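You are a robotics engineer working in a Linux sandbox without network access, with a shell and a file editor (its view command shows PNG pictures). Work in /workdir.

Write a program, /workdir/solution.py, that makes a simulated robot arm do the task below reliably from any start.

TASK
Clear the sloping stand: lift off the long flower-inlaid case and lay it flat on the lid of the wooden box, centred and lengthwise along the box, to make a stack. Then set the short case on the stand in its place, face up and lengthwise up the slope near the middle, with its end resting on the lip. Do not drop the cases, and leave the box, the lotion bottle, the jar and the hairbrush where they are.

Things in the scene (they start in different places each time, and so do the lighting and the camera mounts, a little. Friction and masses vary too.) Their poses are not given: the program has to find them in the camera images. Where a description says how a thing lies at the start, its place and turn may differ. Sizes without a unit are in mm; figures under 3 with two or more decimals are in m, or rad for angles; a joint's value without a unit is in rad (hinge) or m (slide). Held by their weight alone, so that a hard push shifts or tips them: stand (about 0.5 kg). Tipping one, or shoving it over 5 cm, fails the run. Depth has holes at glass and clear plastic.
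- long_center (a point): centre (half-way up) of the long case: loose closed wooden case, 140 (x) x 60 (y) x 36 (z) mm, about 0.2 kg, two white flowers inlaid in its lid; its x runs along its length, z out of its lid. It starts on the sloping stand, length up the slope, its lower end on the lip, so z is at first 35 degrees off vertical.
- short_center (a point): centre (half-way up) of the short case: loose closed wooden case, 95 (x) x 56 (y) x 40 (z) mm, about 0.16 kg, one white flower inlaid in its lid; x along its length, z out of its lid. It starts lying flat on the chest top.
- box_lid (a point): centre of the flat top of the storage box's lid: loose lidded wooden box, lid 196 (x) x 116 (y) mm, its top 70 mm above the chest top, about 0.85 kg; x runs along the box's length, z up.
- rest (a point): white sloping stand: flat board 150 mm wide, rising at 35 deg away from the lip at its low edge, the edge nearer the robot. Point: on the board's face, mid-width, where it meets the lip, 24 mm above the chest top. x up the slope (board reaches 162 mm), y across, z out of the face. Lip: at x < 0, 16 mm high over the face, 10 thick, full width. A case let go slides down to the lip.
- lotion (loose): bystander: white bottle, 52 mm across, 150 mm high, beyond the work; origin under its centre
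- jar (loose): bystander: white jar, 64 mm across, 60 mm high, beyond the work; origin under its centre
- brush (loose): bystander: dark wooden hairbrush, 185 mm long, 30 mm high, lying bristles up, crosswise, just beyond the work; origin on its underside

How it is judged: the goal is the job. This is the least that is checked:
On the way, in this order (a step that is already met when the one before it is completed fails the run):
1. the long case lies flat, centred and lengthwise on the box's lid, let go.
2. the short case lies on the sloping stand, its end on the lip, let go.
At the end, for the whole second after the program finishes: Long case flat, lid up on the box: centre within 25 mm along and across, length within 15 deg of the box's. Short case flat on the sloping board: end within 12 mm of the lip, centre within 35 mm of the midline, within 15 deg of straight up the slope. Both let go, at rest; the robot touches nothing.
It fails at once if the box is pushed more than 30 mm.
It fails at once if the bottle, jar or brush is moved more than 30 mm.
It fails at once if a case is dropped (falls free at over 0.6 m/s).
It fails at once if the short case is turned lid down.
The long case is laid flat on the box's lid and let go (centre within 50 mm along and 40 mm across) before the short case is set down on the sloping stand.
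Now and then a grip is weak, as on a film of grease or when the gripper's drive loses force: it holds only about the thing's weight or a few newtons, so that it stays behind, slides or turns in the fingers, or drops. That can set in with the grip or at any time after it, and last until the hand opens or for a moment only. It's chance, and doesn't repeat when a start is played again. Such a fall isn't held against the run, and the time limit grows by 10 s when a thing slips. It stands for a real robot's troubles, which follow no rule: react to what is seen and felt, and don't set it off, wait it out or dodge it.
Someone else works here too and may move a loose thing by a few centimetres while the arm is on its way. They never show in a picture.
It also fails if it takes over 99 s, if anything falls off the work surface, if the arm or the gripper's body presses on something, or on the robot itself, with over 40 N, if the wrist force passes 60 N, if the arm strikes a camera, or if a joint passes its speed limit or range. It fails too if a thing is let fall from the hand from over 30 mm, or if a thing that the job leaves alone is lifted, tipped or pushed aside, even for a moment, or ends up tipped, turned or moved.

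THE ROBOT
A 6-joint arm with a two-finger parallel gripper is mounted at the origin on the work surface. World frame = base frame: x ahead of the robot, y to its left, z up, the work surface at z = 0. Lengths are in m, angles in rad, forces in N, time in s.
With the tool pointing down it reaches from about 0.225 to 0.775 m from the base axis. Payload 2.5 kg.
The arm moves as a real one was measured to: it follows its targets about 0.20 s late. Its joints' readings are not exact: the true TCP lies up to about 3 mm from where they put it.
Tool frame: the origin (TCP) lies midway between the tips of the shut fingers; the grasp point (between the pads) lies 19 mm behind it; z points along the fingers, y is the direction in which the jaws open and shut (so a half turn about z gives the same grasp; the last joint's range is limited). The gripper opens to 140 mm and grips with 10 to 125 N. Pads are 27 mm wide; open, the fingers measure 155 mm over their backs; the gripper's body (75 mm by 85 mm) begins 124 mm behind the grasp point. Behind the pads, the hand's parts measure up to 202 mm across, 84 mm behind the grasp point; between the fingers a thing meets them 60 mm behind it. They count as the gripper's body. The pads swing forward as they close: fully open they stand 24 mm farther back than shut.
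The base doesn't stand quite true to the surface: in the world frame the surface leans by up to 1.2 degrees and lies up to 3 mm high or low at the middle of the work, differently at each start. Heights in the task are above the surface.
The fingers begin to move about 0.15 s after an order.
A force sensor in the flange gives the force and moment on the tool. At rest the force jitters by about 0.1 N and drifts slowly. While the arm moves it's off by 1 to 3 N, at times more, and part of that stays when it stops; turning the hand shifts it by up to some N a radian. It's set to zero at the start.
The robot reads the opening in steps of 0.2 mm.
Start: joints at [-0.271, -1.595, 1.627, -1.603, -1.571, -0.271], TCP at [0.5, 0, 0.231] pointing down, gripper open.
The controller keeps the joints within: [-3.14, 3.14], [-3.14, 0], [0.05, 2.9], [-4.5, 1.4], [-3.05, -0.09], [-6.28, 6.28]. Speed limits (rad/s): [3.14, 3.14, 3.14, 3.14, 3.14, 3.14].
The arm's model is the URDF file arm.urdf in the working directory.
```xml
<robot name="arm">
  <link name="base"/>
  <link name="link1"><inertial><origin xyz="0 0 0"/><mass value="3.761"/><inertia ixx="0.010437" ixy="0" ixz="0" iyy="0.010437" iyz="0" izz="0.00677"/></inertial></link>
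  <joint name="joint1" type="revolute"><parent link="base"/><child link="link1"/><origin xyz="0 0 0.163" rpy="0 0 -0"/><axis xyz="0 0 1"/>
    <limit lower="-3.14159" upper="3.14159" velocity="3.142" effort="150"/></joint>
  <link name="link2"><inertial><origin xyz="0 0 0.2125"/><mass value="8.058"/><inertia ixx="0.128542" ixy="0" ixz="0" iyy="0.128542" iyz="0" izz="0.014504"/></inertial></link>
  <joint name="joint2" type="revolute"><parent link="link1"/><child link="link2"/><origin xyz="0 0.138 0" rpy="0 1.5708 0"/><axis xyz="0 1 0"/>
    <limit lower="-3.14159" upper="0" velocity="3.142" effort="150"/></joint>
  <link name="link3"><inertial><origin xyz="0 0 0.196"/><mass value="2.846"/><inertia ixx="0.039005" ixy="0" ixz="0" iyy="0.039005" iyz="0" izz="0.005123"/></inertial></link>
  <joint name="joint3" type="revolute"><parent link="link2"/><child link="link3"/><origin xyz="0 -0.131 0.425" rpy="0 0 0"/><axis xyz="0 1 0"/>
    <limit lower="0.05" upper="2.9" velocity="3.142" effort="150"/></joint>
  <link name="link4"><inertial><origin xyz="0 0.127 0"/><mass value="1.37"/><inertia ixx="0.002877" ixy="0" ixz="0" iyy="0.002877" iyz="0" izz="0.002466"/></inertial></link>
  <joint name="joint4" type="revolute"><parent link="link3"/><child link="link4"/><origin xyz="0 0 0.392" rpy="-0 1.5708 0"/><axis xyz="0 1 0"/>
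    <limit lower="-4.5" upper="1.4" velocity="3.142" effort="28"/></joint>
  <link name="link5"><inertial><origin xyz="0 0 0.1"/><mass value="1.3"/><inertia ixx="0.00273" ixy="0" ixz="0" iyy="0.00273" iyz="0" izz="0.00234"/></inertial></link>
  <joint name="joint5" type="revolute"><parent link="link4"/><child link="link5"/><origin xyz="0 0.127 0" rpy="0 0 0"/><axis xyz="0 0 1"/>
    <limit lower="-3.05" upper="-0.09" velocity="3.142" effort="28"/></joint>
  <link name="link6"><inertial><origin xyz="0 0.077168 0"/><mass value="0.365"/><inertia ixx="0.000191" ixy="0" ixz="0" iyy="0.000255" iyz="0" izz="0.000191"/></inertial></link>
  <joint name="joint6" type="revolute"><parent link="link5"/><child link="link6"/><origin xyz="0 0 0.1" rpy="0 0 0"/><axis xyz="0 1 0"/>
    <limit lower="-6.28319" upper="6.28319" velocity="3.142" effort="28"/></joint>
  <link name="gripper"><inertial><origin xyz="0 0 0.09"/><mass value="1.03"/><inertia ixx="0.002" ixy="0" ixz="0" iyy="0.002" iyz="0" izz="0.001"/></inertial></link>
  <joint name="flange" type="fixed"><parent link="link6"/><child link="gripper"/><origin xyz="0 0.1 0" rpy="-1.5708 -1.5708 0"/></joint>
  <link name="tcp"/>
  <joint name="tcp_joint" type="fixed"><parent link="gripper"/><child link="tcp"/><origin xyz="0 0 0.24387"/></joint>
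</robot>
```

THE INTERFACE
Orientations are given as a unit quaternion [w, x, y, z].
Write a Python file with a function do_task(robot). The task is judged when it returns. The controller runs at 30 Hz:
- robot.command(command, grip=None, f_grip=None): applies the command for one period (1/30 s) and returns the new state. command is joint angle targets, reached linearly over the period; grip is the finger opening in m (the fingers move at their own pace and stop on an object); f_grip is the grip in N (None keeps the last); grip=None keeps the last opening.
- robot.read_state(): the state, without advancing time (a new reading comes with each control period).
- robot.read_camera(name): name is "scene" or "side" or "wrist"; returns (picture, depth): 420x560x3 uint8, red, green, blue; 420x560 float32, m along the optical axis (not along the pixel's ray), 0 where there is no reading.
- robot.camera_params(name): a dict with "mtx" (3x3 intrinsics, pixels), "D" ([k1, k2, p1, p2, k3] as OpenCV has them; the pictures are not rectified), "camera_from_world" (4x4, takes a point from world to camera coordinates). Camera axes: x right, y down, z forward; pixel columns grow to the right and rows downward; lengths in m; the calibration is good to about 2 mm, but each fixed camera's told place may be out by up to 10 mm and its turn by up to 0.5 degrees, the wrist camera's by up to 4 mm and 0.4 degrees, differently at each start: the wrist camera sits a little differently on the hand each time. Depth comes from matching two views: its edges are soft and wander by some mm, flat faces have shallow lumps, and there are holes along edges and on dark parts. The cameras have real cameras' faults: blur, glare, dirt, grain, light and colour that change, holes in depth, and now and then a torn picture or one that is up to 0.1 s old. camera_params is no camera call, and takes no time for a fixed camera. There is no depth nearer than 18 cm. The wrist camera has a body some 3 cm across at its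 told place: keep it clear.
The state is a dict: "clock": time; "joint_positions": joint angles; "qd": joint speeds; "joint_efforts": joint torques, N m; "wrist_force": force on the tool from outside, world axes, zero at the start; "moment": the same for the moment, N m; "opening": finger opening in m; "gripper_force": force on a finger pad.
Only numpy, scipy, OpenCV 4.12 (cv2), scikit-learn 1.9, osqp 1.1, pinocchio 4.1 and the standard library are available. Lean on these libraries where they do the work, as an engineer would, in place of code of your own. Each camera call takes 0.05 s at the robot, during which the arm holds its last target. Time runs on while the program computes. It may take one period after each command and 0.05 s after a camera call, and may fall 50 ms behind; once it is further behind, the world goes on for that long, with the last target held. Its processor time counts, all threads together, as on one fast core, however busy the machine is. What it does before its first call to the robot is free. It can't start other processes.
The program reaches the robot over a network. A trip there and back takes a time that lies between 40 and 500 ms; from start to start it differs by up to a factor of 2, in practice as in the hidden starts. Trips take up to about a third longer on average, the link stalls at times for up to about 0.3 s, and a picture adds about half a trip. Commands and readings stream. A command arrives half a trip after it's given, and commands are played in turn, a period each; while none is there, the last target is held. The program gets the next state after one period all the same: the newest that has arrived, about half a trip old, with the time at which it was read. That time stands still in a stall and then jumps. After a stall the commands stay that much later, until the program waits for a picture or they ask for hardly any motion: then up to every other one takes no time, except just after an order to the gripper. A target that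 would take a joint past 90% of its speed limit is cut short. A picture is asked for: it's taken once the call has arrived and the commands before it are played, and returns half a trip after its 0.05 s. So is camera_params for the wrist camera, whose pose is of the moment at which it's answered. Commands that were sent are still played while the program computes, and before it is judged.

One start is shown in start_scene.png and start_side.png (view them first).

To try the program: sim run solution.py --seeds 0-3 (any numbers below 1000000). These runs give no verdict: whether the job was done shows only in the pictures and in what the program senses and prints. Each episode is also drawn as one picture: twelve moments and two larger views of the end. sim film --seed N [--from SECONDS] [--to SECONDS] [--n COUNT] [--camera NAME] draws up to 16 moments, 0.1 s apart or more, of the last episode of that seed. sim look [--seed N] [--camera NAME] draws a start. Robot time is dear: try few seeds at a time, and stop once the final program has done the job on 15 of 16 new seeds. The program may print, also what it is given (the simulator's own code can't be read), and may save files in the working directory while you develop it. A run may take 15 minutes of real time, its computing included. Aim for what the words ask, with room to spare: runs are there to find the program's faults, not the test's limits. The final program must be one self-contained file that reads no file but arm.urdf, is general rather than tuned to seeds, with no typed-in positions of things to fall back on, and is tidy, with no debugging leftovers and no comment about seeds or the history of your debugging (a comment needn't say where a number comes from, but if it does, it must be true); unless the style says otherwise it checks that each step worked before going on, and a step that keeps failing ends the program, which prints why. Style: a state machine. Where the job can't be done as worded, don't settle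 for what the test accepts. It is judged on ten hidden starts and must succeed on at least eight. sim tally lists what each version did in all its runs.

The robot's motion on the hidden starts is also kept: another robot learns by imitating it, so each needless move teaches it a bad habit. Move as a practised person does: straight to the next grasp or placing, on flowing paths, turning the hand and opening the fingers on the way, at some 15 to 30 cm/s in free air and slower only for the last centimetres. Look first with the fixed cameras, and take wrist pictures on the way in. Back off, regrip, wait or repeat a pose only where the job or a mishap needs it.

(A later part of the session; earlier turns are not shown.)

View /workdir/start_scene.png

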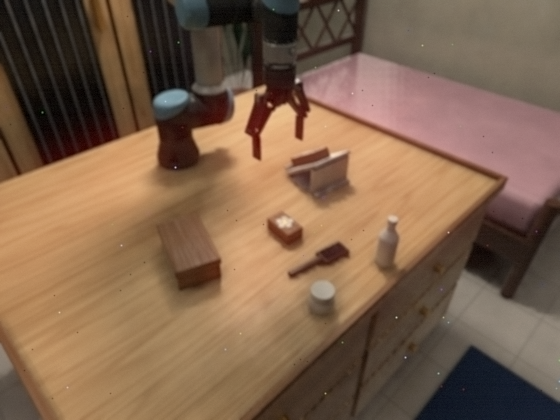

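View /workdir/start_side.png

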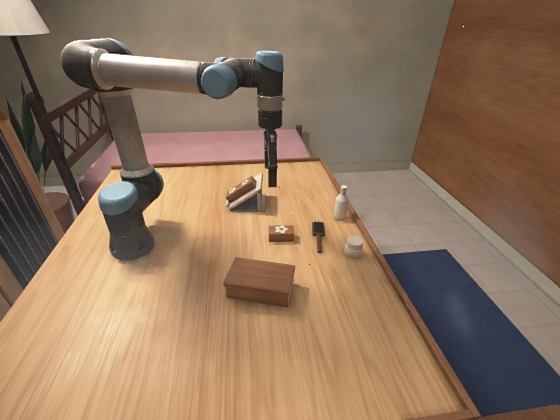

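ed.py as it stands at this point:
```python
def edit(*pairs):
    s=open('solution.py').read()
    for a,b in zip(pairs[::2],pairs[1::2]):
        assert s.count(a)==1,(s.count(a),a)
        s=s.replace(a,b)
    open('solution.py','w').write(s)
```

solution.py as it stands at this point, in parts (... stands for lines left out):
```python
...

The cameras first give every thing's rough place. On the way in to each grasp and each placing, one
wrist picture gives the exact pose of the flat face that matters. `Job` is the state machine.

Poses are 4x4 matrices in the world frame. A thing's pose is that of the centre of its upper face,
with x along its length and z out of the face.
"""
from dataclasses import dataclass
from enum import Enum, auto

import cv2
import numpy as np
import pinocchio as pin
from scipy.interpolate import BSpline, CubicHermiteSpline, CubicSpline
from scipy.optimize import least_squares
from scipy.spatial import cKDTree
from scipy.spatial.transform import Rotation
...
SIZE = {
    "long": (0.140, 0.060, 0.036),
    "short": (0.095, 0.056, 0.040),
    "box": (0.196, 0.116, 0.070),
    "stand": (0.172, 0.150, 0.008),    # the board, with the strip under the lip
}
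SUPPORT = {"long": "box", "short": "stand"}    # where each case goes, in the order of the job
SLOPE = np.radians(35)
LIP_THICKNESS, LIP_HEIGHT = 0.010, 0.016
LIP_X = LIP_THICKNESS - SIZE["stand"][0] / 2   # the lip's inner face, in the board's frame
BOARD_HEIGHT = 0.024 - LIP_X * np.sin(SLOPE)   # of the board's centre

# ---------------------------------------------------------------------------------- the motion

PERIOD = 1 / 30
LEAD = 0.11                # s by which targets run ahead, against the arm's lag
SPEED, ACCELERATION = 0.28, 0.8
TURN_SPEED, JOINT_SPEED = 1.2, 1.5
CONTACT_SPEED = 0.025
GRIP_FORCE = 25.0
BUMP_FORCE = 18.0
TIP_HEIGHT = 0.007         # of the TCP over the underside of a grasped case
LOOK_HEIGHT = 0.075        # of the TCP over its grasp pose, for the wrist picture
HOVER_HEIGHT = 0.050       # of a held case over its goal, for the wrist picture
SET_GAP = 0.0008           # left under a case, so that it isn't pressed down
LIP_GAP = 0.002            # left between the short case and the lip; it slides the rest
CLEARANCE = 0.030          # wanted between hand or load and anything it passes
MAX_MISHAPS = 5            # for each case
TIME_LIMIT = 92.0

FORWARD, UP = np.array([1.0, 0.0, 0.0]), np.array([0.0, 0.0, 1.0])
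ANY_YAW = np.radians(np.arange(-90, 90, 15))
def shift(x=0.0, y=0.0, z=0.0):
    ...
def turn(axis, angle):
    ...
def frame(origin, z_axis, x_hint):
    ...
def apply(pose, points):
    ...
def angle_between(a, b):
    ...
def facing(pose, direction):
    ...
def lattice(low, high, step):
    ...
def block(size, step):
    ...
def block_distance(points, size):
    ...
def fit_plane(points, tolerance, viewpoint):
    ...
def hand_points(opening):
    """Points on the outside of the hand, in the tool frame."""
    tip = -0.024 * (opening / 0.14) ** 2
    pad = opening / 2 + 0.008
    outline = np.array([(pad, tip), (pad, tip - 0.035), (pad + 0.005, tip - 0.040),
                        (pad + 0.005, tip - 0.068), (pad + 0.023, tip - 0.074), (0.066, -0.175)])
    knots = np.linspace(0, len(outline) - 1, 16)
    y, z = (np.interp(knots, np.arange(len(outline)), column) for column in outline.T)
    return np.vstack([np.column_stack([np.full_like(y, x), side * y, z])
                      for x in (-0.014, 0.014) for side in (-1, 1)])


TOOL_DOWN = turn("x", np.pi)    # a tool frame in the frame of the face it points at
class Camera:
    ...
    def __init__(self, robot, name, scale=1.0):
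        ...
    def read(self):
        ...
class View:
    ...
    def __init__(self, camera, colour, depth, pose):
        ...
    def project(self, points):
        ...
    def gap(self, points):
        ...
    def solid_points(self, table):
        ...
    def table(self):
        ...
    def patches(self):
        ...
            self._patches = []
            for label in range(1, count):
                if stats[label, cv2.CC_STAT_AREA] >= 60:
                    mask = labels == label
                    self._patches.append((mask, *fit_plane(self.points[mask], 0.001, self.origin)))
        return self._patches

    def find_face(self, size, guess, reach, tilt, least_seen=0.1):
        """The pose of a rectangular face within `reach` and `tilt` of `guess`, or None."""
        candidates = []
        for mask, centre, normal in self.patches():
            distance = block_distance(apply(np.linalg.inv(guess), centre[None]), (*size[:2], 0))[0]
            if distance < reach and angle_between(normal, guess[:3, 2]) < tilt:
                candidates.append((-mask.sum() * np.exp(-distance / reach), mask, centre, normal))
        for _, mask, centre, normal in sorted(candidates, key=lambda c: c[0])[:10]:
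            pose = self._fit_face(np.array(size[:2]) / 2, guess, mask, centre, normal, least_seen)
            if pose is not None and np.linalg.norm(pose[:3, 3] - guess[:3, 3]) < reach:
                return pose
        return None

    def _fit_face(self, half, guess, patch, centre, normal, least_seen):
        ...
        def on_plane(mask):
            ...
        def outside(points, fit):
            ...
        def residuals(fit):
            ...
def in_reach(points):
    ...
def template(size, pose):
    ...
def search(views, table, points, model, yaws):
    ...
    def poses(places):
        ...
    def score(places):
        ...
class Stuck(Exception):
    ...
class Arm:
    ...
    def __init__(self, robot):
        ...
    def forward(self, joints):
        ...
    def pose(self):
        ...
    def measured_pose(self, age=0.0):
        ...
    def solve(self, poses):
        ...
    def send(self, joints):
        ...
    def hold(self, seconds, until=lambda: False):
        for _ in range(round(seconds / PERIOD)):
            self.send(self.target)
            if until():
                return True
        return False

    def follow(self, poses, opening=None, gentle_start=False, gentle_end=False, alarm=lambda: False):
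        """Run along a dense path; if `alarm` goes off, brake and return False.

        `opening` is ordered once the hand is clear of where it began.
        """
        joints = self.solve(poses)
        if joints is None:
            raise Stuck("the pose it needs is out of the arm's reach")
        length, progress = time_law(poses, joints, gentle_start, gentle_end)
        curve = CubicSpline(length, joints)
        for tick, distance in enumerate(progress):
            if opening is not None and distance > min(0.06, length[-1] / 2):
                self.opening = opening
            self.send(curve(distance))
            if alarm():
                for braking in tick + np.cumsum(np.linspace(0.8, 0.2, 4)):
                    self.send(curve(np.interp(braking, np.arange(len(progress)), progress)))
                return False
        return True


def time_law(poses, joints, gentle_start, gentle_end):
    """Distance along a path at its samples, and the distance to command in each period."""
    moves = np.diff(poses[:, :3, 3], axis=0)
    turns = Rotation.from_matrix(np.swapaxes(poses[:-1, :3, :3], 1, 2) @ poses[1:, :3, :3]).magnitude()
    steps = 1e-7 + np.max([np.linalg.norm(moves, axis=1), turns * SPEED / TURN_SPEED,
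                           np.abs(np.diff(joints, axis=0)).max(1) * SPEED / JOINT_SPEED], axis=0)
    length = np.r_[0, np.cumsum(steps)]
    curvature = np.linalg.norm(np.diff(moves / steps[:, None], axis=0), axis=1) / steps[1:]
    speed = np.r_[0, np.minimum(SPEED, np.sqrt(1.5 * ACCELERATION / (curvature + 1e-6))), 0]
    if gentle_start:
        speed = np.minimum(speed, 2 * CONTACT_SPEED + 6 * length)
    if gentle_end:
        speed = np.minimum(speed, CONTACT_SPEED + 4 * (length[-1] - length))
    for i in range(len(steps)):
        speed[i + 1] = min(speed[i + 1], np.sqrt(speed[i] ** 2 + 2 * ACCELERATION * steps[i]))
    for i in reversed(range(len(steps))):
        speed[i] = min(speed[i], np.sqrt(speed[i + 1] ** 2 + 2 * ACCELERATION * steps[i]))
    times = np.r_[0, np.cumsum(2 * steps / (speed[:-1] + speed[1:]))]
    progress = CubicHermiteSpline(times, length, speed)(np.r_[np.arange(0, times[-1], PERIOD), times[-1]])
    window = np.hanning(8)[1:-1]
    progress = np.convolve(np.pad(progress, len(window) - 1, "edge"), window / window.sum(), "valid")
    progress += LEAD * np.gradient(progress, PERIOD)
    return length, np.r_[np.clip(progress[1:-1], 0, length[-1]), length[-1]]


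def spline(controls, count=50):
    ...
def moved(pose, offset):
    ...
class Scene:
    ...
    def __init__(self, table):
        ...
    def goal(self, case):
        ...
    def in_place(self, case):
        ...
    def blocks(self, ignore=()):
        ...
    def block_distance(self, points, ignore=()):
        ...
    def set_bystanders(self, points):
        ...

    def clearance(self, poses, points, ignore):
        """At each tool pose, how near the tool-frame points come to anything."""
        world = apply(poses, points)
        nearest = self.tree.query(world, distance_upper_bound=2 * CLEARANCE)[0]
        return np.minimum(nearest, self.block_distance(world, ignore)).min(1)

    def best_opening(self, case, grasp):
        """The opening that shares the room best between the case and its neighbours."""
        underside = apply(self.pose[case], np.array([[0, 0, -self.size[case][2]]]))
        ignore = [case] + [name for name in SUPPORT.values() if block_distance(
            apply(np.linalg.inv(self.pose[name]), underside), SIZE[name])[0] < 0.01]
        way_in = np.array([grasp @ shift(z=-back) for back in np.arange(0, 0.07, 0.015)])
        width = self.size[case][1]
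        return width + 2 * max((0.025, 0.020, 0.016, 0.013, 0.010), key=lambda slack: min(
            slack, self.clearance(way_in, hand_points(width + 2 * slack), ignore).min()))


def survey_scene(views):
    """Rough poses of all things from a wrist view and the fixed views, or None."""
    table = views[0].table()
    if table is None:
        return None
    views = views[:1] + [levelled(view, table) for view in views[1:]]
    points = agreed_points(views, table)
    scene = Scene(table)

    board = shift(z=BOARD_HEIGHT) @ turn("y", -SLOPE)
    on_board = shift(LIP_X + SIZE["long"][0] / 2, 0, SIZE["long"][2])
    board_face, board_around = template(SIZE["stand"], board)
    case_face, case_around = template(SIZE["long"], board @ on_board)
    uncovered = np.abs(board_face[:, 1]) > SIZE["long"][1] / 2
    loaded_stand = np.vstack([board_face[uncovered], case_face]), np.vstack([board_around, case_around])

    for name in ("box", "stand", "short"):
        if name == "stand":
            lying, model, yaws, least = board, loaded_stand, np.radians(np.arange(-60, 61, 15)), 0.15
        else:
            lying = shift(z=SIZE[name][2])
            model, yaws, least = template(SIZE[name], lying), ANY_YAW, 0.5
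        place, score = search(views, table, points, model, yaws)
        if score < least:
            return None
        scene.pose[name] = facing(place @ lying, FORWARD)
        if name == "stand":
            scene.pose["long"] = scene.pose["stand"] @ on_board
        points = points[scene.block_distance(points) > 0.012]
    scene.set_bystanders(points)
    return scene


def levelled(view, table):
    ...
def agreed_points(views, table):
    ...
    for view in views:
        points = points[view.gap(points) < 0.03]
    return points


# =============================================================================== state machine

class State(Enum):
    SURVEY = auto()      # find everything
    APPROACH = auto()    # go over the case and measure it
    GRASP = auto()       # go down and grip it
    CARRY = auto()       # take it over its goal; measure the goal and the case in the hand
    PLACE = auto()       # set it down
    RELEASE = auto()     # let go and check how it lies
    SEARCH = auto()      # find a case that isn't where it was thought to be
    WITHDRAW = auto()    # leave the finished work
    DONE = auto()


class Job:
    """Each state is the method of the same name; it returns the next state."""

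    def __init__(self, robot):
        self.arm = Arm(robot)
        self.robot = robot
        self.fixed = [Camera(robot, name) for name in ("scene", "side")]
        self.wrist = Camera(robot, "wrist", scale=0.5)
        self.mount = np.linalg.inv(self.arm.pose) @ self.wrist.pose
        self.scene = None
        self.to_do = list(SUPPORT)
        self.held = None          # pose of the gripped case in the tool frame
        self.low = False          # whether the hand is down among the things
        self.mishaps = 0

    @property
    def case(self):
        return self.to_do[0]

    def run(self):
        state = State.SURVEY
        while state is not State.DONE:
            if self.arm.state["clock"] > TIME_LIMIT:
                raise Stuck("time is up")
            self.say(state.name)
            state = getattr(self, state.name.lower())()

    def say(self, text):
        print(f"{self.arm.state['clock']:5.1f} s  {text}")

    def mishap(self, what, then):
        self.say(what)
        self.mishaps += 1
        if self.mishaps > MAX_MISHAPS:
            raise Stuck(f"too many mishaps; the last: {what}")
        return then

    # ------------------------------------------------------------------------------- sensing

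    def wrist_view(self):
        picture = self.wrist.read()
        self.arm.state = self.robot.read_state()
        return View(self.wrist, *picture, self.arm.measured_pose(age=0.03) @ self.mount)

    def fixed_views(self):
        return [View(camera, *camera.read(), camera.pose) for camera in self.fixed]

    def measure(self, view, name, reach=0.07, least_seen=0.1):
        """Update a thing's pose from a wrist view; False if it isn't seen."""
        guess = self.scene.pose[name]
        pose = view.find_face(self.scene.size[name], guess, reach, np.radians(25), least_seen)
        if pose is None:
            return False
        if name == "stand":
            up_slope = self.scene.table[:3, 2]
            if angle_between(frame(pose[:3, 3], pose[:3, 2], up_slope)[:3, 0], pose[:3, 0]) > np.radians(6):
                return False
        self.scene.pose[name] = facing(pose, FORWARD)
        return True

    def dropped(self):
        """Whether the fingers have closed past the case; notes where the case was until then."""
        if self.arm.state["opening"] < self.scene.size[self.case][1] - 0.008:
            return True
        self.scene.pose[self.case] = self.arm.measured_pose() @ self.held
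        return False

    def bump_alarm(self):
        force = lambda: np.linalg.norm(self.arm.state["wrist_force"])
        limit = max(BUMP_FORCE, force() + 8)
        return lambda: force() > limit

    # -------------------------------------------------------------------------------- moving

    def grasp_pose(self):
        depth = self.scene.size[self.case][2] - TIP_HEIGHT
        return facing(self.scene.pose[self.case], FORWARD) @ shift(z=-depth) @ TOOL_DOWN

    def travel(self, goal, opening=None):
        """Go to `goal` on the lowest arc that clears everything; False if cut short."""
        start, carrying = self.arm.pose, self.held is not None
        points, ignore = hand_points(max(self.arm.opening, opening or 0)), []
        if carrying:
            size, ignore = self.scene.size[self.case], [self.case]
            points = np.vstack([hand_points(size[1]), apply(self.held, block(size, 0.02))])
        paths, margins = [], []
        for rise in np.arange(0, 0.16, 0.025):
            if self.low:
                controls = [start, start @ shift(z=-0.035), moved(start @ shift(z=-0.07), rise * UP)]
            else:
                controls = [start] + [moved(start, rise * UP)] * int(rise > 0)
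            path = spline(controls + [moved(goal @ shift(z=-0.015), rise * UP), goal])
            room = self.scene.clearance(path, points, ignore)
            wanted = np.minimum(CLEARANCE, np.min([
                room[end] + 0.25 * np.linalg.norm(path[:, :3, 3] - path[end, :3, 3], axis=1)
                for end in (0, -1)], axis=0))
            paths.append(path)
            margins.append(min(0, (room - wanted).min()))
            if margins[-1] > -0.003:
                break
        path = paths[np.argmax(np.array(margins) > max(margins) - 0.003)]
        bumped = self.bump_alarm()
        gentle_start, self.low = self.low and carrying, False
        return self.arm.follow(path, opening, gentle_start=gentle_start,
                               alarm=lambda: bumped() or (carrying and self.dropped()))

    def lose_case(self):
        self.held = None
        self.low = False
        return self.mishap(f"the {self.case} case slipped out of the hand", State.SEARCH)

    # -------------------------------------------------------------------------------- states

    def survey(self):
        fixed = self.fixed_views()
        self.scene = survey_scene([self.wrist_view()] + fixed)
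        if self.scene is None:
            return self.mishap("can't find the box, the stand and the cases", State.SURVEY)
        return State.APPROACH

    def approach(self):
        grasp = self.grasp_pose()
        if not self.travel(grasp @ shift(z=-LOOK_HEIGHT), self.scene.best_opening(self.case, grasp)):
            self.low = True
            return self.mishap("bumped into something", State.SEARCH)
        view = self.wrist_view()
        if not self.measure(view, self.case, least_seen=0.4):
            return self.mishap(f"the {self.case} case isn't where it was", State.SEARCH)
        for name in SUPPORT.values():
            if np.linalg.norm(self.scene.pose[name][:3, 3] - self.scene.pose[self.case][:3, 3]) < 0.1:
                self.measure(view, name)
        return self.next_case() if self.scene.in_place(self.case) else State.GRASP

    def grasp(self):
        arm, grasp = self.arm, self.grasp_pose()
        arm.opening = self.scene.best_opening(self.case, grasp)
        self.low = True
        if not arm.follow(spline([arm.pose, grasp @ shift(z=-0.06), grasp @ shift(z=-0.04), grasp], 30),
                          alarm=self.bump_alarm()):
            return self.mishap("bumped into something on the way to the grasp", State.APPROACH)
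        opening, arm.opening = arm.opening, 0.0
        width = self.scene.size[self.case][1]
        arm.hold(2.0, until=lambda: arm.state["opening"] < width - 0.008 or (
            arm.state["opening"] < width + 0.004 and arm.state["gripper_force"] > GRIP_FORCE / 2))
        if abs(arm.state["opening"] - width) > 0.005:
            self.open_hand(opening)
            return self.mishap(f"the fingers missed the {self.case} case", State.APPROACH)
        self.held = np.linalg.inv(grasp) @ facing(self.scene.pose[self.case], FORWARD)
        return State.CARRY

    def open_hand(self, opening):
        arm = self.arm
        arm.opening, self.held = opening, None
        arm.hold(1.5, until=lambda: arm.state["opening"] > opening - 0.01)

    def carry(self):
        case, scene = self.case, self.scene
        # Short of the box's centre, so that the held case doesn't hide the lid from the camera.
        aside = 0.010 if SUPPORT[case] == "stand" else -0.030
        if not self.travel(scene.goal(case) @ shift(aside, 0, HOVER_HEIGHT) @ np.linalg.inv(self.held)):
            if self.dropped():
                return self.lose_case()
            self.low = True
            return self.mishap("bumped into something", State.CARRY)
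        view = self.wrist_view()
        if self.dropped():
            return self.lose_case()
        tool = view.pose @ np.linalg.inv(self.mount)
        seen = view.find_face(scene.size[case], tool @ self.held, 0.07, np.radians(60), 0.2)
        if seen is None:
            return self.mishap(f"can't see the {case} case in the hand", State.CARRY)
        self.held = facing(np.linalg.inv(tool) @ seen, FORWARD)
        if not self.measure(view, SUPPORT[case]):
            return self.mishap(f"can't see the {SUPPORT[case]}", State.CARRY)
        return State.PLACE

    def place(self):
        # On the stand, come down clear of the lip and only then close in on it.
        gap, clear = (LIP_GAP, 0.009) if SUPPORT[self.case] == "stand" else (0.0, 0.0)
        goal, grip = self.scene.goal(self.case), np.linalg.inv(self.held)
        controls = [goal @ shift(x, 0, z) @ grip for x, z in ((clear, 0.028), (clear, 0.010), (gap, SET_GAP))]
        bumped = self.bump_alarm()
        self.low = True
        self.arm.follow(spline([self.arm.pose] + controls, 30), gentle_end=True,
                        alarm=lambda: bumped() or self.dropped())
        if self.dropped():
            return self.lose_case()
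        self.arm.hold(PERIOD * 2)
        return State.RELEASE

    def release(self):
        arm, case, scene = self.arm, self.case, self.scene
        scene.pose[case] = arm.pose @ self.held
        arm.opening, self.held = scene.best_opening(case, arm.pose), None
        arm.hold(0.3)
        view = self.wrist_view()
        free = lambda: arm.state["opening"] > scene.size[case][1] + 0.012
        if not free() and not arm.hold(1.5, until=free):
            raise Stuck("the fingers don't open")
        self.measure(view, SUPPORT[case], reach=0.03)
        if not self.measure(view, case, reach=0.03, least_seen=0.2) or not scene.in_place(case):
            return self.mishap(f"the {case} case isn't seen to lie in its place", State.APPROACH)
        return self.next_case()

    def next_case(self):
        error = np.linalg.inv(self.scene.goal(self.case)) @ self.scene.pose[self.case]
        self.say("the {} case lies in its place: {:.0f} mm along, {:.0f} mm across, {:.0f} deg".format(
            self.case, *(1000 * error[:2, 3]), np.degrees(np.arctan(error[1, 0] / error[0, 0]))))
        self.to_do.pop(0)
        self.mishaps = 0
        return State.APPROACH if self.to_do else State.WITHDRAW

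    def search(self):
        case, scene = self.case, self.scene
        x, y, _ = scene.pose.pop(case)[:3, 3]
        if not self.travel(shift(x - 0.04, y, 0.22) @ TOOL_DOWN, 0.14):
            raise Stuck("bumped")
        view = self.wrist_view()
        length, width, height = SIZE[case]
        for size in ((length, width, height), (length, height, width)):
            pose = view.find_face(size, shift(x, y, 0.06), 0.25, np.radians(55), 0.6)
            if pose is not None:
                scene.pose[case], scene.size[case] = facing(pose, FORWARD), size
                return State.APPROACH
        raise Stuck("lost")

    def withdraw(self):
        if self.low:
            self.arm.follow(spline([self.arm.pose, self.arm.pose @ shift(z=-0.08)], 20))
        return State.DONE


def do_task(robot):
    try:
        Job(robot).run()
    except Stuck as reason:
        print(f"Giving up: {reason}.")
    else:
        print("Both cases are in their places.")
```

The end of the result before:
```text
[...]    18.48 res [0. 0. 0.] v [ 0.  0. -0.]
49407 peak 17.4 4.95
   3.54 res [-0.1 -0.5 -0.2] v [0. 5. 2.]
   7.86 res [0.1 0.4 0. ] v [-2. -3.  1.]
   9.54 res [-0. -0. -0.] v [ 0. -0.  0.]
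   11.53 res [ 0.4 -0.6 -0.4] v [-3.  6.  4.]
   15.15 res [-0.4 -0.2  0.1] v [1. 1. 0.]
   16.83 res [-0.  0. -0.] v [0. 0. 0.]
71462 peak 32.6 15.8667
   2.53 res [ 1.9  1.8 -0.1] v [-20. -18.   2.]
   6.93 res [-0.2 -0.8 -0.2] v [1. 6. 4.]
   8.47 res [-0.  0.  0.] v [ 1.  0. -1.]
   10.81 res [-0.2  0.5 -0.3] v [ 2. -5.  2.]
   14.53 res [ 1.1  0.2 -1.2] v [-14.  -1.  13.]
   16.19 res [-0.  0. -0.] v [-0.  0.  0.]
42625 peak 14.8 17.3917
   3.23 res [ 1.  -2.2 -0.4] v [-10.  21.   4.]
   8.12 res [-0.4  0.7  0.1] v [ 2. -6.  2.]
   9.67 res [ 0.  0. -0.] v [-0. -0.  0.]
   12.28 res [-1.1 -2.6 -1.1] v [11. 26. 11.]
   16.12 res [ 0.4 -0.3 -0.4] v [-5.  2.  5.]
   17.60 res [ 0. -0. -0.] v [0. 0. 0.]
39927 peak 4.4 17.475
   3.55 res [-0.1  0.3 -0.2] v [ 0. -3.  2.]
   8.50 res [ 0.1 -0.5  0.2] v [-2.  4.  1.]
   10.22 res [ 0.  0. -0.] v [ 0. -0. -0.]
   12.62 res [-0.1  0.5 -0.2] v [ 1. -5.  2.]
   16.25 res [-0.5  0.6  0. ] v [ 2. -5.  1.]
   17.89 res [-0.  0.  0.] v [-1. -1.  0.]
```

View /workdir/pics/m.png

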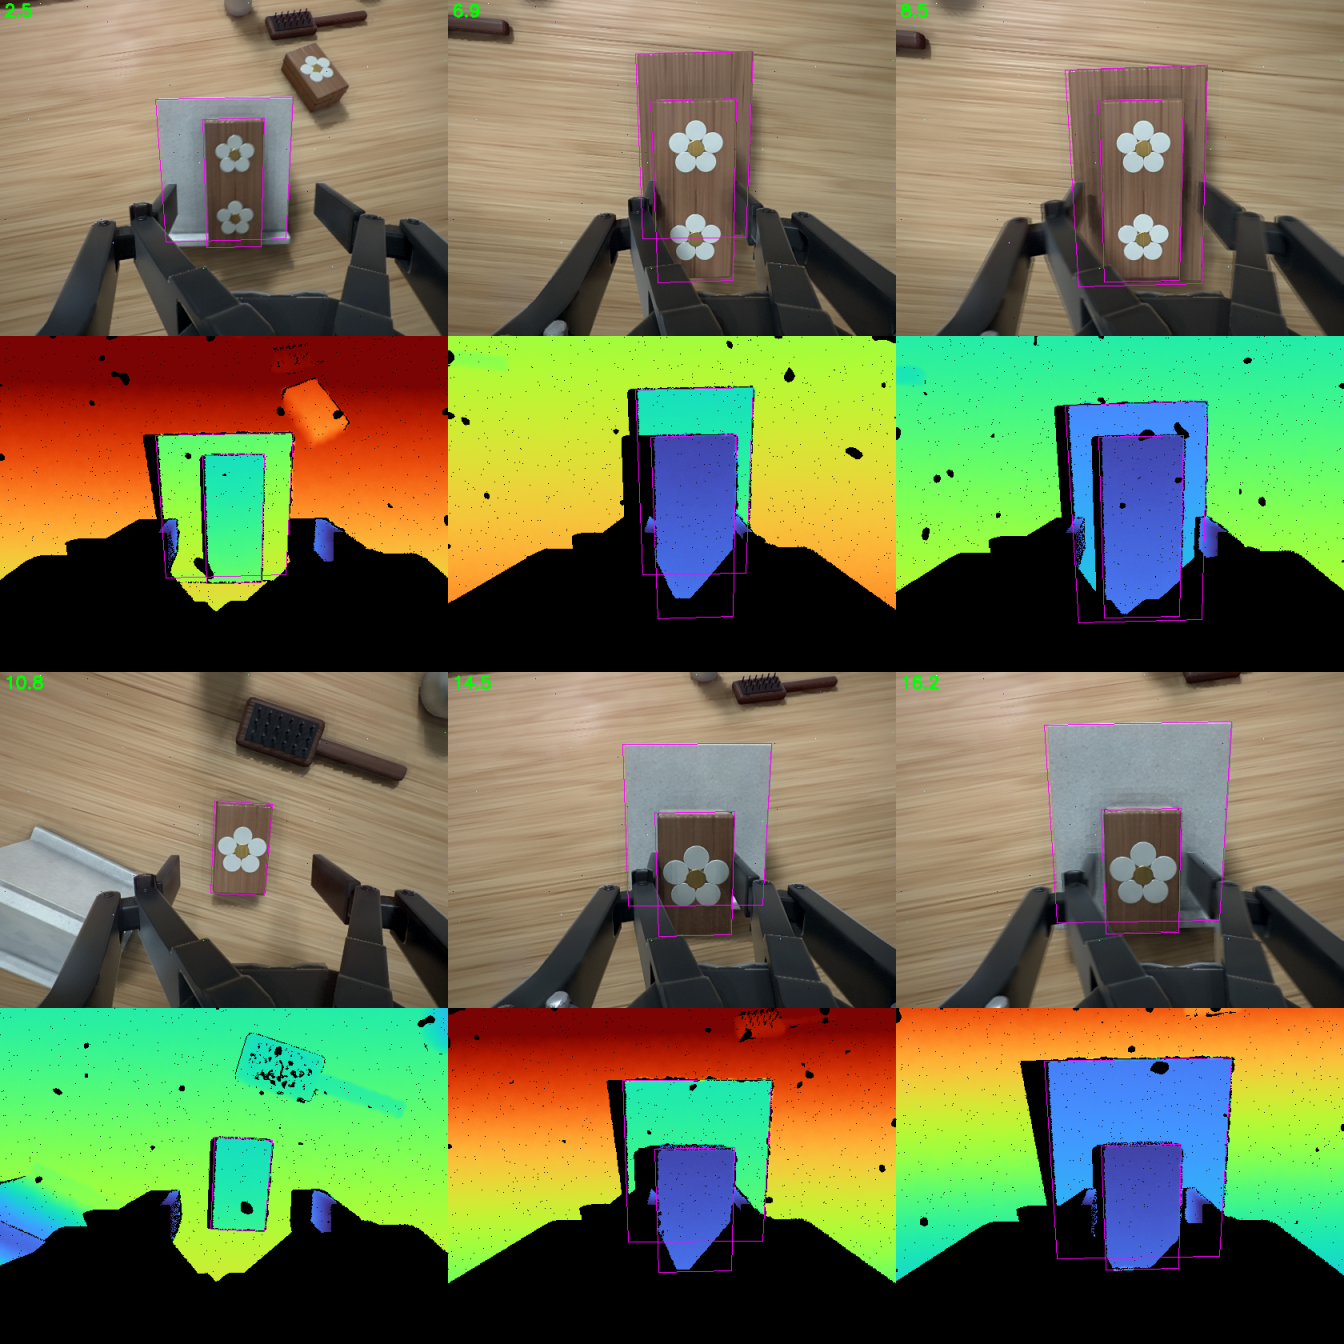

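```bash
cd /workdir; cat > t2.py <<'E'
import pickle,glob
from solution import *
np.set_printoptions(suppress=True,linewidth=200)
class Fake:
    def camera_params(s,n): return params[n]
    def read_camera(s,n): return pics[s.i][1]
def load(f):
    global params,pics
    log,pics,params,faces=pickle.load(open(f,'rb')); r=Fake(); cam=Camera(r,'wrist',.5)
    for j,T,size,guess,a,k,P in faces:
        r.i=j; yield View(cam,*cam.read(),T),size,guess,a,k,P
if __name__=='__main__':
  for f in glob.glob('data/r*.pkl'):
    L=list(load(f)); e=np.linalg.inv(L[1][5])@L[0][5]; out=[]
    for v,size,g,a,k,P in L:
        if P is not None and size[1]<.07:
            pts=apply(P,lattice([-size[0]*.45,-size[1]*.42,0],[size[0]*.45,size[1]*.42,0],.003)); r,c,_,sh=v.project(pts); ok=abs(v.gap(pts))<.006
            w=v.colour[r,c].min(1)[ok].astype(float); out.append(round(np.percentile(w,90)/np.percentile(w,40),1))
    print(f,'long end vs lip',round(1e3*(e[0,3]-.07-LIP_X),1),'height',round(e[2,3]*1e3,1),*out)
E
python3 t2.py
```

```text
data/r41934.pkl long end vs lip -2.3 height 36.0 1.9 1.8 1.6 2.0 1.7 2.0
data/r47357.pkl long end vs lip 1.0 height 36.3 3.4 3.0 3.0 2.9 2.5 3.2
data/r67555.pkl long end vs lip 0.4 height 36.3 2.7 2.6 2.7 2.4 2.4 2.4 2.4 2.1
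data/r27921.pkl long end vs lip 2.3 height 35.9 2.0 2.8 2.8 2.7 2.0 2.1
data/r71462.pkl long end vs lip 2.1 height 36.0 2.7 2.5 2.5 2.4 2.6 2.7
data/r59503.pkl long end vs lip 1.0 height 36.2 3.5 3.4 3.0 2.9 3.1 3.5
data/r49407.pkl long end vs lip 1.4 height 36.2 2.2 2.3 2.5 2.2 2.0 2.4
data/r51382.pkl long end vs lip 1.5 height 36.3 3.6 3.2 3.2 2.9 3.2 3.2
data/r39927.pkl long end vs lip 0.9 height 36.1 2.7 2.6 2.5 2.8 2.4 2.6
data/r42625.pkl long end vs lip 1.4 height 36.2 2.7 2.7 2.6 2.7 1.8 2.1
```

```bash
cd /workdir; python3 - <<'E'
from ed import edit
edit('SET_GAP = 0.0008 ','SET_GAP = 0.0018 ','LIP_GAP = 0.002 ','LIP_GAP = 0.004 ',
'CONTACT_SPEED = 0.025\n','CONTACT_SPEED = 0.025\nSETTLE_TIME = 0.1          # for the arm to catch up before a wrist picture\n',
'''    return np.vstack([np.column_stack([np.full_like(y, x), side * y, z])
                      for x in (-0.014, 0.014) for side in (-1, 1)])
''','''    fingers = [np.column_stack([np.full_like(y, x), side * y, z]) for x in (-0.014, 0, 0.014) for side in (-1, 1)]
    body = apply(shift(z=-0.143), block((0.080, 0.080, 0.160), 0.04))
    return np.vstack(fingers + [body])
''',
'''    def find_face(self''','''    def contradicts(self, size, pose):
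        """Whether the picture sees through the place where a face should be."""
        return (self.gap(template(size, pose)[0]) > 0.010).mean() > 0.08

    def shows_flower(self, size, pose):
        """Whether a case's face has a part much whiter than its wood."""
        half = np.array([0.45 * size[0], 0.4 * size[1], 0])
        points = apply(pose, lattice(-half, half, 0.003))
        row, column, _, _ = self.project(points)
        whiteness = self.colour[row, column].min(1)[np.abs(self.gap(points)) < 0.008]
        return len(whiteness) > 50 and np.percentile(whiteness, 90) > 1.4 * np.percentile(whiteness, 40)

    def find_face(self''',
'''    def follow(self, poses, opening=None, gentle_start=False, gentle_end=False, alarm=lambda: False):
        """Run along a dense path; if `alarm` goes off, brake and return False.

        `opening` is ordered once the hand is clear of where it began.
        """''','''    def follow(self, poses, opening=None, start_speed=SPEED, end_speed=SPEED, alarm=lambda: False):
        """Run along a dense path; if `alarm` goes off, brake and return False.

        `opening` is ordered once the hand is clear of where it began. The two speeds limit the
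        first and the last centimetres.
        """''',
'time_law(poses, joints, gentle_start, gentle_end)\n','time_law(poses, joints, start_speed, end_speed)\n',
'time_law(poses, joints, gentle_start, gentle_end):','time_law(poses, joints, start_speed, end_speed):',
'''    if gentle_start:
        speed = np.minimum(speed, 2 * CONTACT_SPEED + 6 * length)
    if gentle_end:
        speed = np.minimum(speed, CONTACT_SPEED + 4 * (length[-1] - length))
''','''    speed = np.min([speed, start_speed + 6 * length, end_speed + 4 * (length[-1] - length)], axis=0)
''',
'''        return np.minimum(nearest, self.block_distance(world, ignore)).min(1)
''','''        height = (world - self.table[:3, 3]) @ self.table[:3, 2]
        return np.min([nearest, height, self.block_distance(world, ignore)], axis=(0, 2))
''')
s=open('solution.py').read()
a=s.index('    def best_opening'); b=s.index('def survey_scene')
s=s[:a]+'''    def best_opening(self, case, tool):
        """The opening that best shares the room between a case and its neighbours, and that room."""
        way_in = np.array([tool @ shift(z=-back) for back in np.arange(0, 0.07, 0.015)])
        width = self.size[case][1]
        room = {slack: min(slack, self.clearance(way_in, hand_points(width + 2 * slack), [case]).min())
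                for slack in (0.025, 0.020, 0.016, 0.013, 0.010)}
        slack = max(room, key=room.get)
        return width + 2 * slack, room[slack]

    def plan_grasp(self, case):
        """Tool pose and opening: deep and at the case's middle, unless the hand has no room there."""
        length, width, height = self.size[case]
        deepest = facing(self.pose[case], FORWARD) @ shift(z=TIP_HEIGHT - GRIP_DEPTH[height > width](height))
        options = []
        for higher, along in product((0, 0.006, 0.012), (0, -length / 6, length / 6)):
            tool = deepest @ shift(along, 0, higher) @ TOOL_DOWN
            opening, room = self.best_opening(case, tool)
            room = min(room, 2 * self.clearance(tool[None], hand_points(width), [case])[0])
            options.append((room, tool, opening))
            if room > 0.007:
                break
        return max(options, key=lambda option: option[0])[1:]


'''.replace('shift(z=TIP_HEIGHT - GRIP_DEPTH[height > width](height))','shift(z=TIP_HEIGHT - height)')+s[b:]
a=s.index('class State(Enum)'); b=s.index('def do_task')
s=s[:a]+'''class State(Enum):
    SURVEY = auto()      # find everything
    APPROACH = auto()    # go over the case and measure it
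    DESCEND = auto()     # bring the fingers down around it
    GRIP = auto()        # close them
    CARRY = auto()       # take it over its goal; measure the goal and the case in the hand
    PLACE = auto()       # set it down
    RELEASE = auto()     # let go and check how it lies
    WITHDRAW = auto()    # leave the finished work
    SEARCH = auto()      # after a mishap: find a case that isn't where it was thought to be
    SET_ASIDE = auto()   # after a mishap: lay a case lid up on the table, to grasp it afresh
    DONE = auto()


class Job:
    """Each state is the method of the same name; it returns the next state."""

    def __init__(self, robot):
        self.arm = Arm(robot)
        self.robot = robot
        self.fixed = [Camera(robot, name) for name in ("scene", "side")]
        self.wrist = Camera(robot, "wrist", scale=0.5)
        self.mount = np.linalg.inv(self.arm.pose) @ self.wrist.pose
        self.scene = None
        self.to_do = list(SUPPORT)
        self.held = None          # pose of the gripped case in the tool frame
        self.low = False          # whether the hand is down among the things
        self.mishaps = 0

    @property
    def case(self):
        return self.to_do[0]

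    def run(self):
        state = State.SURVEY
        while state is not State.DONE:
            if self.arm.state["clock"] > TIME_LIMIT:
                raise Stuck("time is up")
            self.say(state.name)
            state = getattr(self, state.name.lower())()

    def say(self, text):
        print(f"{self.arm.state['clock']:5.1f} s  {text}")

    def mishap(self, what, then):
        self.say(what)
        self.mishaps += 1
        if self.mishaps > MAX_MISHAPS:
            raise Stuck(f"too many mishaps; the last: {what}")
        return then

    # ------------------------------------------------------------------------------- sensing

    def wrist_view(self):
        picture = self.wrist.read()
        self.arm.state = self.robot.read_state()
        return View(self.wrist, *picture, self.arm.measured_pose(age=0.03) @ self.mount)

    def fixed_views(self):
        return [View(camera, *camera.read(), camera.pose) for camera in self.fixed]

    def measure(self, view, name, reach=0.07, least_seen=0.1):
        """Update a thing's pose from a wrist view; False if it isn't seen."""
        pose = view.find_face(self.scene.size[name], self.scene.pose[name], reach, np.radians(30), least_seen)
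        if pose is None:
            return False
        pose, vertical = facing(pose, FORWARD), self.scene.table[:3, 2]
        if name == "stand" and abs(angle_between(pose[:3, 0], vertical) + SLOPE - np.pi / 2) > np.radians(4):
            return False
        if name == "box" and angle_between(pose[:3, 2], vertical) > np.radians(4):
            return False
        self.scene.pose[name] = pose
        return True

    def confirm(self, view, name, **limits):
        """Measure a thing, with a second picture if need be; where glare hides it, it must not be seen gone."""
        if self.measure(view, name, **limits):
            return True
        view = self.wrist_view()
        return (self.measure(view, name, **limits)
                or not view.contradicts(self.scene.size[name], self.scene.pose[name]))

    def dropped(self):
        """Whether the fingers have closed past the case; keeps track of the case until then."""
        if self.arm.state["opening"] < self.scene.size[self.case][1] - 0.008:
            return True
        self.scene.pose[self.case] = self.arm.measured_pose() @ self.held
        return False

    def alarm(self):
        """A test for a bump or a lost case, for the move that begins now."""
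        limit = max(BUMP_FORCE, np.linalg.norm(self.arm.state["wrist_force"]) + 8)
        return lambda: (np.linalg.norm(self.arm.state["wrist_force"]) > limit
                        or (self.held is not None and self.dropped()))

    # -------------------------------------------------------------------------------- moving

    def load_points(self):
        size = self.scene.size[self.case]
        return np.vstack([hand_points(size[1]), apply(self.held, block(size, 0.02))])

    def travel(self, goal, opening=None):
        """Go to `goal` on the lowest arc that clears everything; False if cut short."""
        start = self.arm.pose
        if self.held is None:
            points, ignore = hand_points(max(self.arm.opening, opening)), []
        else:
            points, ignore = self.load_points(), [self.case]
        paths, margins = [], []
        for rise in np.arange(0, 0.16, 0.025):
            if self.low:
                controls = [start, start @ shift(z=-0.035), moved(start @ shift(z=-0.07), rise * UP)]
            else:
                controls = [start] + [moved(start, rise * UP)] * int(rise > 0)
            path = spline(controls + [moved(goal @ shift(z=-0.015), rise * UP), goal])
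            room = self.scene.clearance(path, points, ignore)
            wanted = np.minimum(CLEARANCE, np.min([
                room[end] + 0.25 * np.linalg.norm(path[:, :3, 3] - path[end, :3, 3], axis=1)
                for end in (0, -1)], axis=0))
            if self.arm.solve(path) is not None:
                paths.append(path)
                margins.append(min(0, (room - wanted).min()))
                if margins[-1] > -0.003:
                    break
        if not paths:
            raise Stuck(f"the {self.case} case or its goal is out of the arm's reach")
        path = paths[np.argmax(np.array(margins) > max(margins) - 0.003)]
        lifting = self.low and self.held is not None
        arrived = self.arm.follow(path, opening, 2 * CONTACT_SPEED if lifting else SPEED, alarm=self.alarm())
        self.low = not arrived and not (self.held is not None and self.dropped())
        self.arm.hold(SETTLE_TIME)
        return arrived

    def lower(self, controls, speed):
        """Go down through the given tool poses, slowly at the end; False if cut short."""
        self.low = True
        return self.arm.follow(spline([self.arm.pose] + controls, 30), end_speed=speed, alarm=self.alarm())

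    def open_hand(self, opening):
        self.arm.opening, self.held = opening, None
        if not self.arm.hold(2.0, until=lambda: self.arm.state["opening"] > opening - 0.004):
            raise Stuck("the fingers don't open")

    def interrupted(self, retry):
        """The state to go on with when a move with a case in the hand was cut short."""
        if not self.dropped():
            return self.mishap("bumped into something", retry)
        self.held = None
        return self.mishap(f"the {self.case} case slipped out of the hand", State.SEARCH)

    def next_case(self):
        error = np.linalg.inv(self.scene.goal(self.case)) @ self.scene.pose[self.case]
        self.say("the {} case lies in its place, off by {:.0f} mm along, {:.0f} mm across, {:.0f} deg".format(
            self.case, *np.abs(1000 * error[:2, 3]), np.degrees(np.arcsin(abs(error[1, 0])))))
        self.to_do.pop(0)
        self.mishaps = 0
        return State.APPROACH if self.to_do else State.WITHDRAW

    # -------------------------------------------------------------------------------- states

    def survey(self):
        fixed = self.fixed_views()
        self.scene = survey_scene([self.wrist_view()] + fixed)
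        if self.scene is None:
            return self.mishap("can't find the box, the stand and the cases", State.SURVEY)
        return State.APPROACH

    def approach(self):
        case, scene = self.case, self.scene
        grasp, opening = scene.plan_grasp(case)
        if not self.travel(grasp @ shift(z=-LOOK_HEIGHT), opening):
            return self.mishap("bumped into something", State.SEARCH)
        view = self.wrist_view()
        if not self.confirm(view, case, least_seen=0.4):
            return self.mishap(f"the {case} case isn't where it was", State.SEARCH)
        for name in SUPPORT.values():
            if np.linalg.norm(scene.pose[name][:3, 3] - scene.pose[case][:3, 3]) < 0.1:
                self.measure(view, name, least_seen=0.3)
        return self.next_case() if scene.in_place(case) else State.DESCEND

    def descend(self):
        grasp, self.arm.opening = self.scene.plan_grasp(self.case)
        if not self.lower([grasp @ shift(z=-0.06), grasp @ shift(z=-0.04), grasp], 3 * CONTACT_SPEED):
            return self.mishap("bumped into something on the way to the grasp", State.APPROACH)
        return State.GRIP

    def grip(self):
        arm, case = self.arm, self.case
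        opening, arm.opening = arm.opening, 0.0
        width = self.scene.size[case][1]
        arm.hold(2.0, until=lambda: arm.state["opening"] < width + 0.002)
        firm = lambda: arm.state["gripper_force"] > GRIP_FORCE / 2
        gripped = firm() or arm.hold(0.5, until=firm)
        if abs(arm.state["opening"] - width) > 0.005:
            self.open_hand(opening)
            return self.mishap(f"the fingers missed the {case} case", State.APPROACH)
        if not gripped:
            self.open_hand(width + 0.016)
            return self.mishap("the grip is weak", State.GRIP)
        self.held = facing(np.linalg.inv(arm.pose) @ self.scene.pose[case], FORWARD)
        return State.CARRY if self.scene.size[case] == SIZE[case] else State.SET_ASIDE

    def carry(self):
        case, scene = self.case, self.scene
        # Short of the box's centre, so that the held case doesn't hide the lid from the camera.
        aside = 0.010 if SUPPORT[case] == "stand" else -0.030
        if not self.travel(scene.goal(case) @ shift(aside, 0, HOVER_HEIGHT) @ np.linalg.inv(self.held)):
            return self.interrupted(State.CARRY)
        view = self.wrist_view()
        if self.dropped():
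            return self.interrupted(State.CARRY)
        tool = view.pose @ np.linalg.inv(self.mount)
        expected = tool @ self.held
        seen = view.find_face(SIZE[case], expected, 0.07, np.radians(75), 0.15)
        if seen is not None:
            self.held = np.linalg.inv(tool) @ facing(seen, expected[:3, 0])
        elif view.contradicts(SIZE[case], expected):
            if self.arm.state["gripper_force"] > 2:
                return self.mishap(f"can't make out the {case} case in the hand", State.SET_ASIDE)
            self.held = None
            return self.mishap(f"the {case} case is gone from the hand", State.SEARCH)
        if not self.confirm(view, SUPPORT[case]):
            return self.mishap(f"can't find the {SUPPORT[case]}", State.CARRY)
        if seen is not None and angle_between(seen[:3, 2], expected[:3, 2]) > np.radians(12):
            usable = self.can_reach(scene.goal(case) @ np.linalg.inv(self.held))
            return self.mishap(f"the {case} case has turned in the fingers",
                               State.CARRY if usable else State.SET_ASIDE)
        return State.PLACE

    def place(self):
        # On the stand, come down clear of the lip and only then close in on it.
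        gap, clear = (LIP_GAP, 0.010) if SUPPORT[self.case] == "stand" else (0.0, 0.0)
        goal, to_tool = self.scene.goal(self.case), np.linalg.inv(self.held)
        steps = (clear, 0.028), (clear, 0.010), (gap, SET_GAP)
        arrived = self.lower([goal @ shift(x, 0, z) @ to_tool for x, z in steps], CONTACT_SPEED)
        self.arm.hold(2 * PERIOD)
        if self.dropped():
            return self.interrupted(State.CARRY)
        if not arrived and (np.linalg.inv(goal) @ self.scene.pose[self.case])[2, 3] > 0.010:
            return self.interrupted(State.CARRY)
        return State.RELEASE

    def release(self):
        arm, case, scene = self.arm, self.case, self.scene
        scene.pose[case] = arm.pose @ self.held
        arm.opening, self.held = scene.best_opening(case, arm.pose)[0], None
        arm.hold(0.3)
        view = self.wrist_view()
        if arm.state["opening"] < SIZE[case][1] + 0.012:
            self.open_hand(arm.opening)
            view = self.wrist_view()
        self.measure(view, SUPPORT[case], reach=0.03)
        if not (self.confirm(view, case, reach=0.03, least_seen=0.2) and scene.in_place(case)):
            return self.mishap(f"the {case} case doesn't lie right", State.APPROACH)
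        return self.next_case()

    def withdraw(self):
        if self.low:
            self.arm.follow(spline([self.arm.pose, self.arm.pose @ shift(z=-0.08)], 20))
        return State.DONE

    def search(self):
        case, scene = self.case, self.scene
        last = scene.pose.pop(case)
        for spot in self.likely_spots(last):
            spot = shift(*spot[:2, 3], 0.05)
            if not self.travel(overview(spot), 0.14):
                continue
            view = self.wrist_view()
            for size in resting_sizes(case):
                pose = view.find_face(size, spot, 0.25, np.radians(55), 0.55)
                if pose is not None:
                    scene.pose[case], scene.size[case] = facing(pose, FORWARD), size
                    self.say(f"found {size} {pose[:3,2].round(2)} {pose[:3,3].round(3)} {view.shows_flower(size,pose)}")
                    return State.APPROACH
        raise Stuck(f"can't find the {case} case")

    def likely_spots(self, last):
        """Where to look for a lost case: where it last was, then where the fixed cameras suggest."""
        yield last
        table = self.scene.table
        views = [levelled(view, table) for view in self.fixed_views()]
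        points = agreed_points(views, table)
        points = points[(self.scene.block_distance(points) > 0.012) & (self.scene.tree.query(points)[0] > 0.02)]
        if len(points):
            crowd = cKDTree(points).query_ball_point(points, 0.04, return_length=True)
            yield shift(*points[crowd.argmax()])

    def set_aside(self):
        raise Stuck("todo")

    def can_reach(self, tool):
        return self.arm.solve(spline([self.arm.pose, tool], 10)) is not None


def overview(spot):
    """A tool pose from which the wrist camera sees the table around `spot`."""
    position = spot[:2, 3] - [0.04, 0]
    position *= np.clip(np.linalg.norm(position), 0.3, 0.68) / np.linalg.norm(position)
    return shift(*position, 0.21) @ TOOL_DOWN


def resting_sizes(case):
    """A case's size as it lies on its bottom, and on its side."""
    length, width, height = SIZE[case]
    return (length, width, height), (length, height, width)


'''+s[b:]
s=s.replace('from dataclasses import dataclass\nfrom enum import Enum, auto\n','from enum import Enum, auto\nfrom itertools import product\n')
open('solution.py','w').write(s)
E
cat > droptail.py <<'E'

_cmd=_Proxy.command
def _command(s,q,grip=None,f_grip=None):
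    if not hasattr(s,'n'):
        s.n=0; s.grips=0; s.prev=1; rng=np.random.default_rng(int(1e6*s.params['side']['camera_from_world'][0][3])%100000)
        s.when={1:rng.integers(45,85)}; s.rng=rng; s.short=False
    st=s.log[-1][2] if s.log else None
    if grip==0 and s.prev!=0:
        s.grips+=1; s.n=0
        if _J.case=='short' and not s.short: s.short=True; s.when[s.grips]=s.rng.integers(40,65)
    s.prev=grip; s.n+=1
    if grip==0 and s.grips in s.when and 0<=s.n-s.when[s.grips]<7:
        grip=SIZE[_J.case][1]+0.006
    return _cmd(s,q,grip,f_grip)
_Proxy.command=_command
_run=Job.run
def _r(self):
    global _J; _J=self; _run(self)
Job.run=_r
E
cat > drop.sh <<'E'
cat solution.py devtail.py droptail.py > drop.py; sim run drop.py --seeds $1
E
sh drop.sh 10-15 | grep -v -E "s  [A-Z]*$|drawn|printed:|face.*\]$"
```

```text
seed 10: ran (30.21 s, 0.14 s of it while the program computed)
  peaks (forces smoothed over 0.04 s; joint_speed as a share of its limit): {'wrist_N': 6.84, 'joint_speed': 0.47}
      6.7 s  the long case slipped out of the hand
      8.3 s  found (0.14, 0.06, 0.036) [ 0.02 -0.01  1.  ] [ 0.459 -0.069  0.04 ] True
     14.8 s  the long case lies in its place, off by 0 mm along, 1 mm across, 1 deg
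     20.2 s  the short case slipped out of the hand
     21.7 s  found (0.095, 0.056, 0.04) [ 0.02 -0.01  1.  ] [ 0.521 -0.194  0.043] True
     27.9 s  the short case lies in its place, off by 2 mm along, 1 mm across, 1 deg
    Both cases are in their places.
    tag 38320
seed 11: ran (31.77 s, 0.15 s of it while the program computed)
  peaks (forces smoothed over 0.04 s; joint_speed as a share of its limit): {'wrist_N': 7.58, 'joint_speed': 0.46}
      7.2 s  the long case slipped out of the hand
      8.8 s  found (0.14, 0.06, 0.036) [0.   0.02 1.  ] [ 0.405 -0.117  0.035] True
     15.7 s  the long case lies in its place, off by 1 mm along, 1 mm across, 1 deg
     20.9 s  the short case slipped out of the hand
     22.7 s  found (0.095, 0.056, 0.04) [-0.01  0.01  1.  ] [ 0.442 -0.08   0.039] True
     29.5 s  the short case lies in its place, off by 2 mm along, 0 mm across, 1 deg
    Both cases are in their places.
    tag 68171
seed 12: ran (11.46 s, 0.15 s of it while the program computed)
  peaks (forces smoothed over 0.04 s; joint_speed as a share of its limit): {'wrist_N': 5.65, 'joint_speed': 0.47}
      6.6 s  the long case slipped out of the hand
            face (0.14, 0.06, 0.036) NONE
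            face (0.14, 0.036, 0.06) NONE
            face (0.14, 0.06, 0.036) NONE
            face (0.14, 0.036, 0.06) NONE
    Giving up: can't find the long case.
    tag 55739
seed 13: ran (13.76 s, 0.15 s of it while the program computed)
  peaks (forces smoothed over 0.04 s; joint_speed as a share of its limit): {'wrist_N': 5.33, 'joint_speed': 0.33}; upsets: ['short_case was moved 32 mm at 1.9 s']
      7.9 s  the long case slipped out of the hand
            face (0.14, 0.06, 0.036) NONE
      9.4 s  found (0.14, 0.036, 0.06) [ 0.01 -0.02  1.  ] [ 0.466 -0.092  0.065] False
     12.3 s  SET_ASIDE
    Giving up: todo.
    tag 50731
seed 14: ran (31.67 s, 0.08 s of it while the program computed)
  peaks (forces smoothed over 0.04 s; joint_speed as a share of its limit): {'wrist_N': 6.17, 'joint_speed': 0.48}
      6.8 s  the long case slipped out of the hand
      8.2 s  found (0.14, 0.06, 0.036) [-0.01  0.    1.  ] [ 0.456 -0.018  0.035] True
     14.9 s  the long case lies in its place, off by 0 mm along, 1 mm across, 1 deg
     21.5 s  the short case slipped out of the hand
     23.2 s  found (0.095, 0.056, 0.04) [-0.01  0.01  1.  ] [0.287 0.338 0.036] True
     29.4 s  the short case lies in its place, off by 1 mm along, 1 mm across, 0 deg
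    Both cases are in their places.
    tag 46300
seed 15: ran (29.88 s, 0.11 s of it while the program computed)
  peaks (forces smoothed over 0.04 s; joint_speed as a share of its limit): {'wrist_N': 6.64, 'joint_speed': 0.48}
      7.6 s  the long case slipped out of the hand
      9.0 s  found (0.14, 0.06, 0.036) [ 0.   -0.01  1.  ] [0.466 0.241 0.111] True
     14.6 s  the long case lies in its place, off by 1 mm along, 0 mm across, 1 deg
     20.0 s  the short case slipped out of the hand
     21.6 s  found (0.095, 0.056, 0.04) [ 0.01 -0.02  1.  ] [ 0.327 -0.227  0.038] True
     27.6 s  the short case lies in its place, off by 2 mm along, 1 mm across, 0 deg
    Both cases are in their places.
    tag 35816
6 run
```

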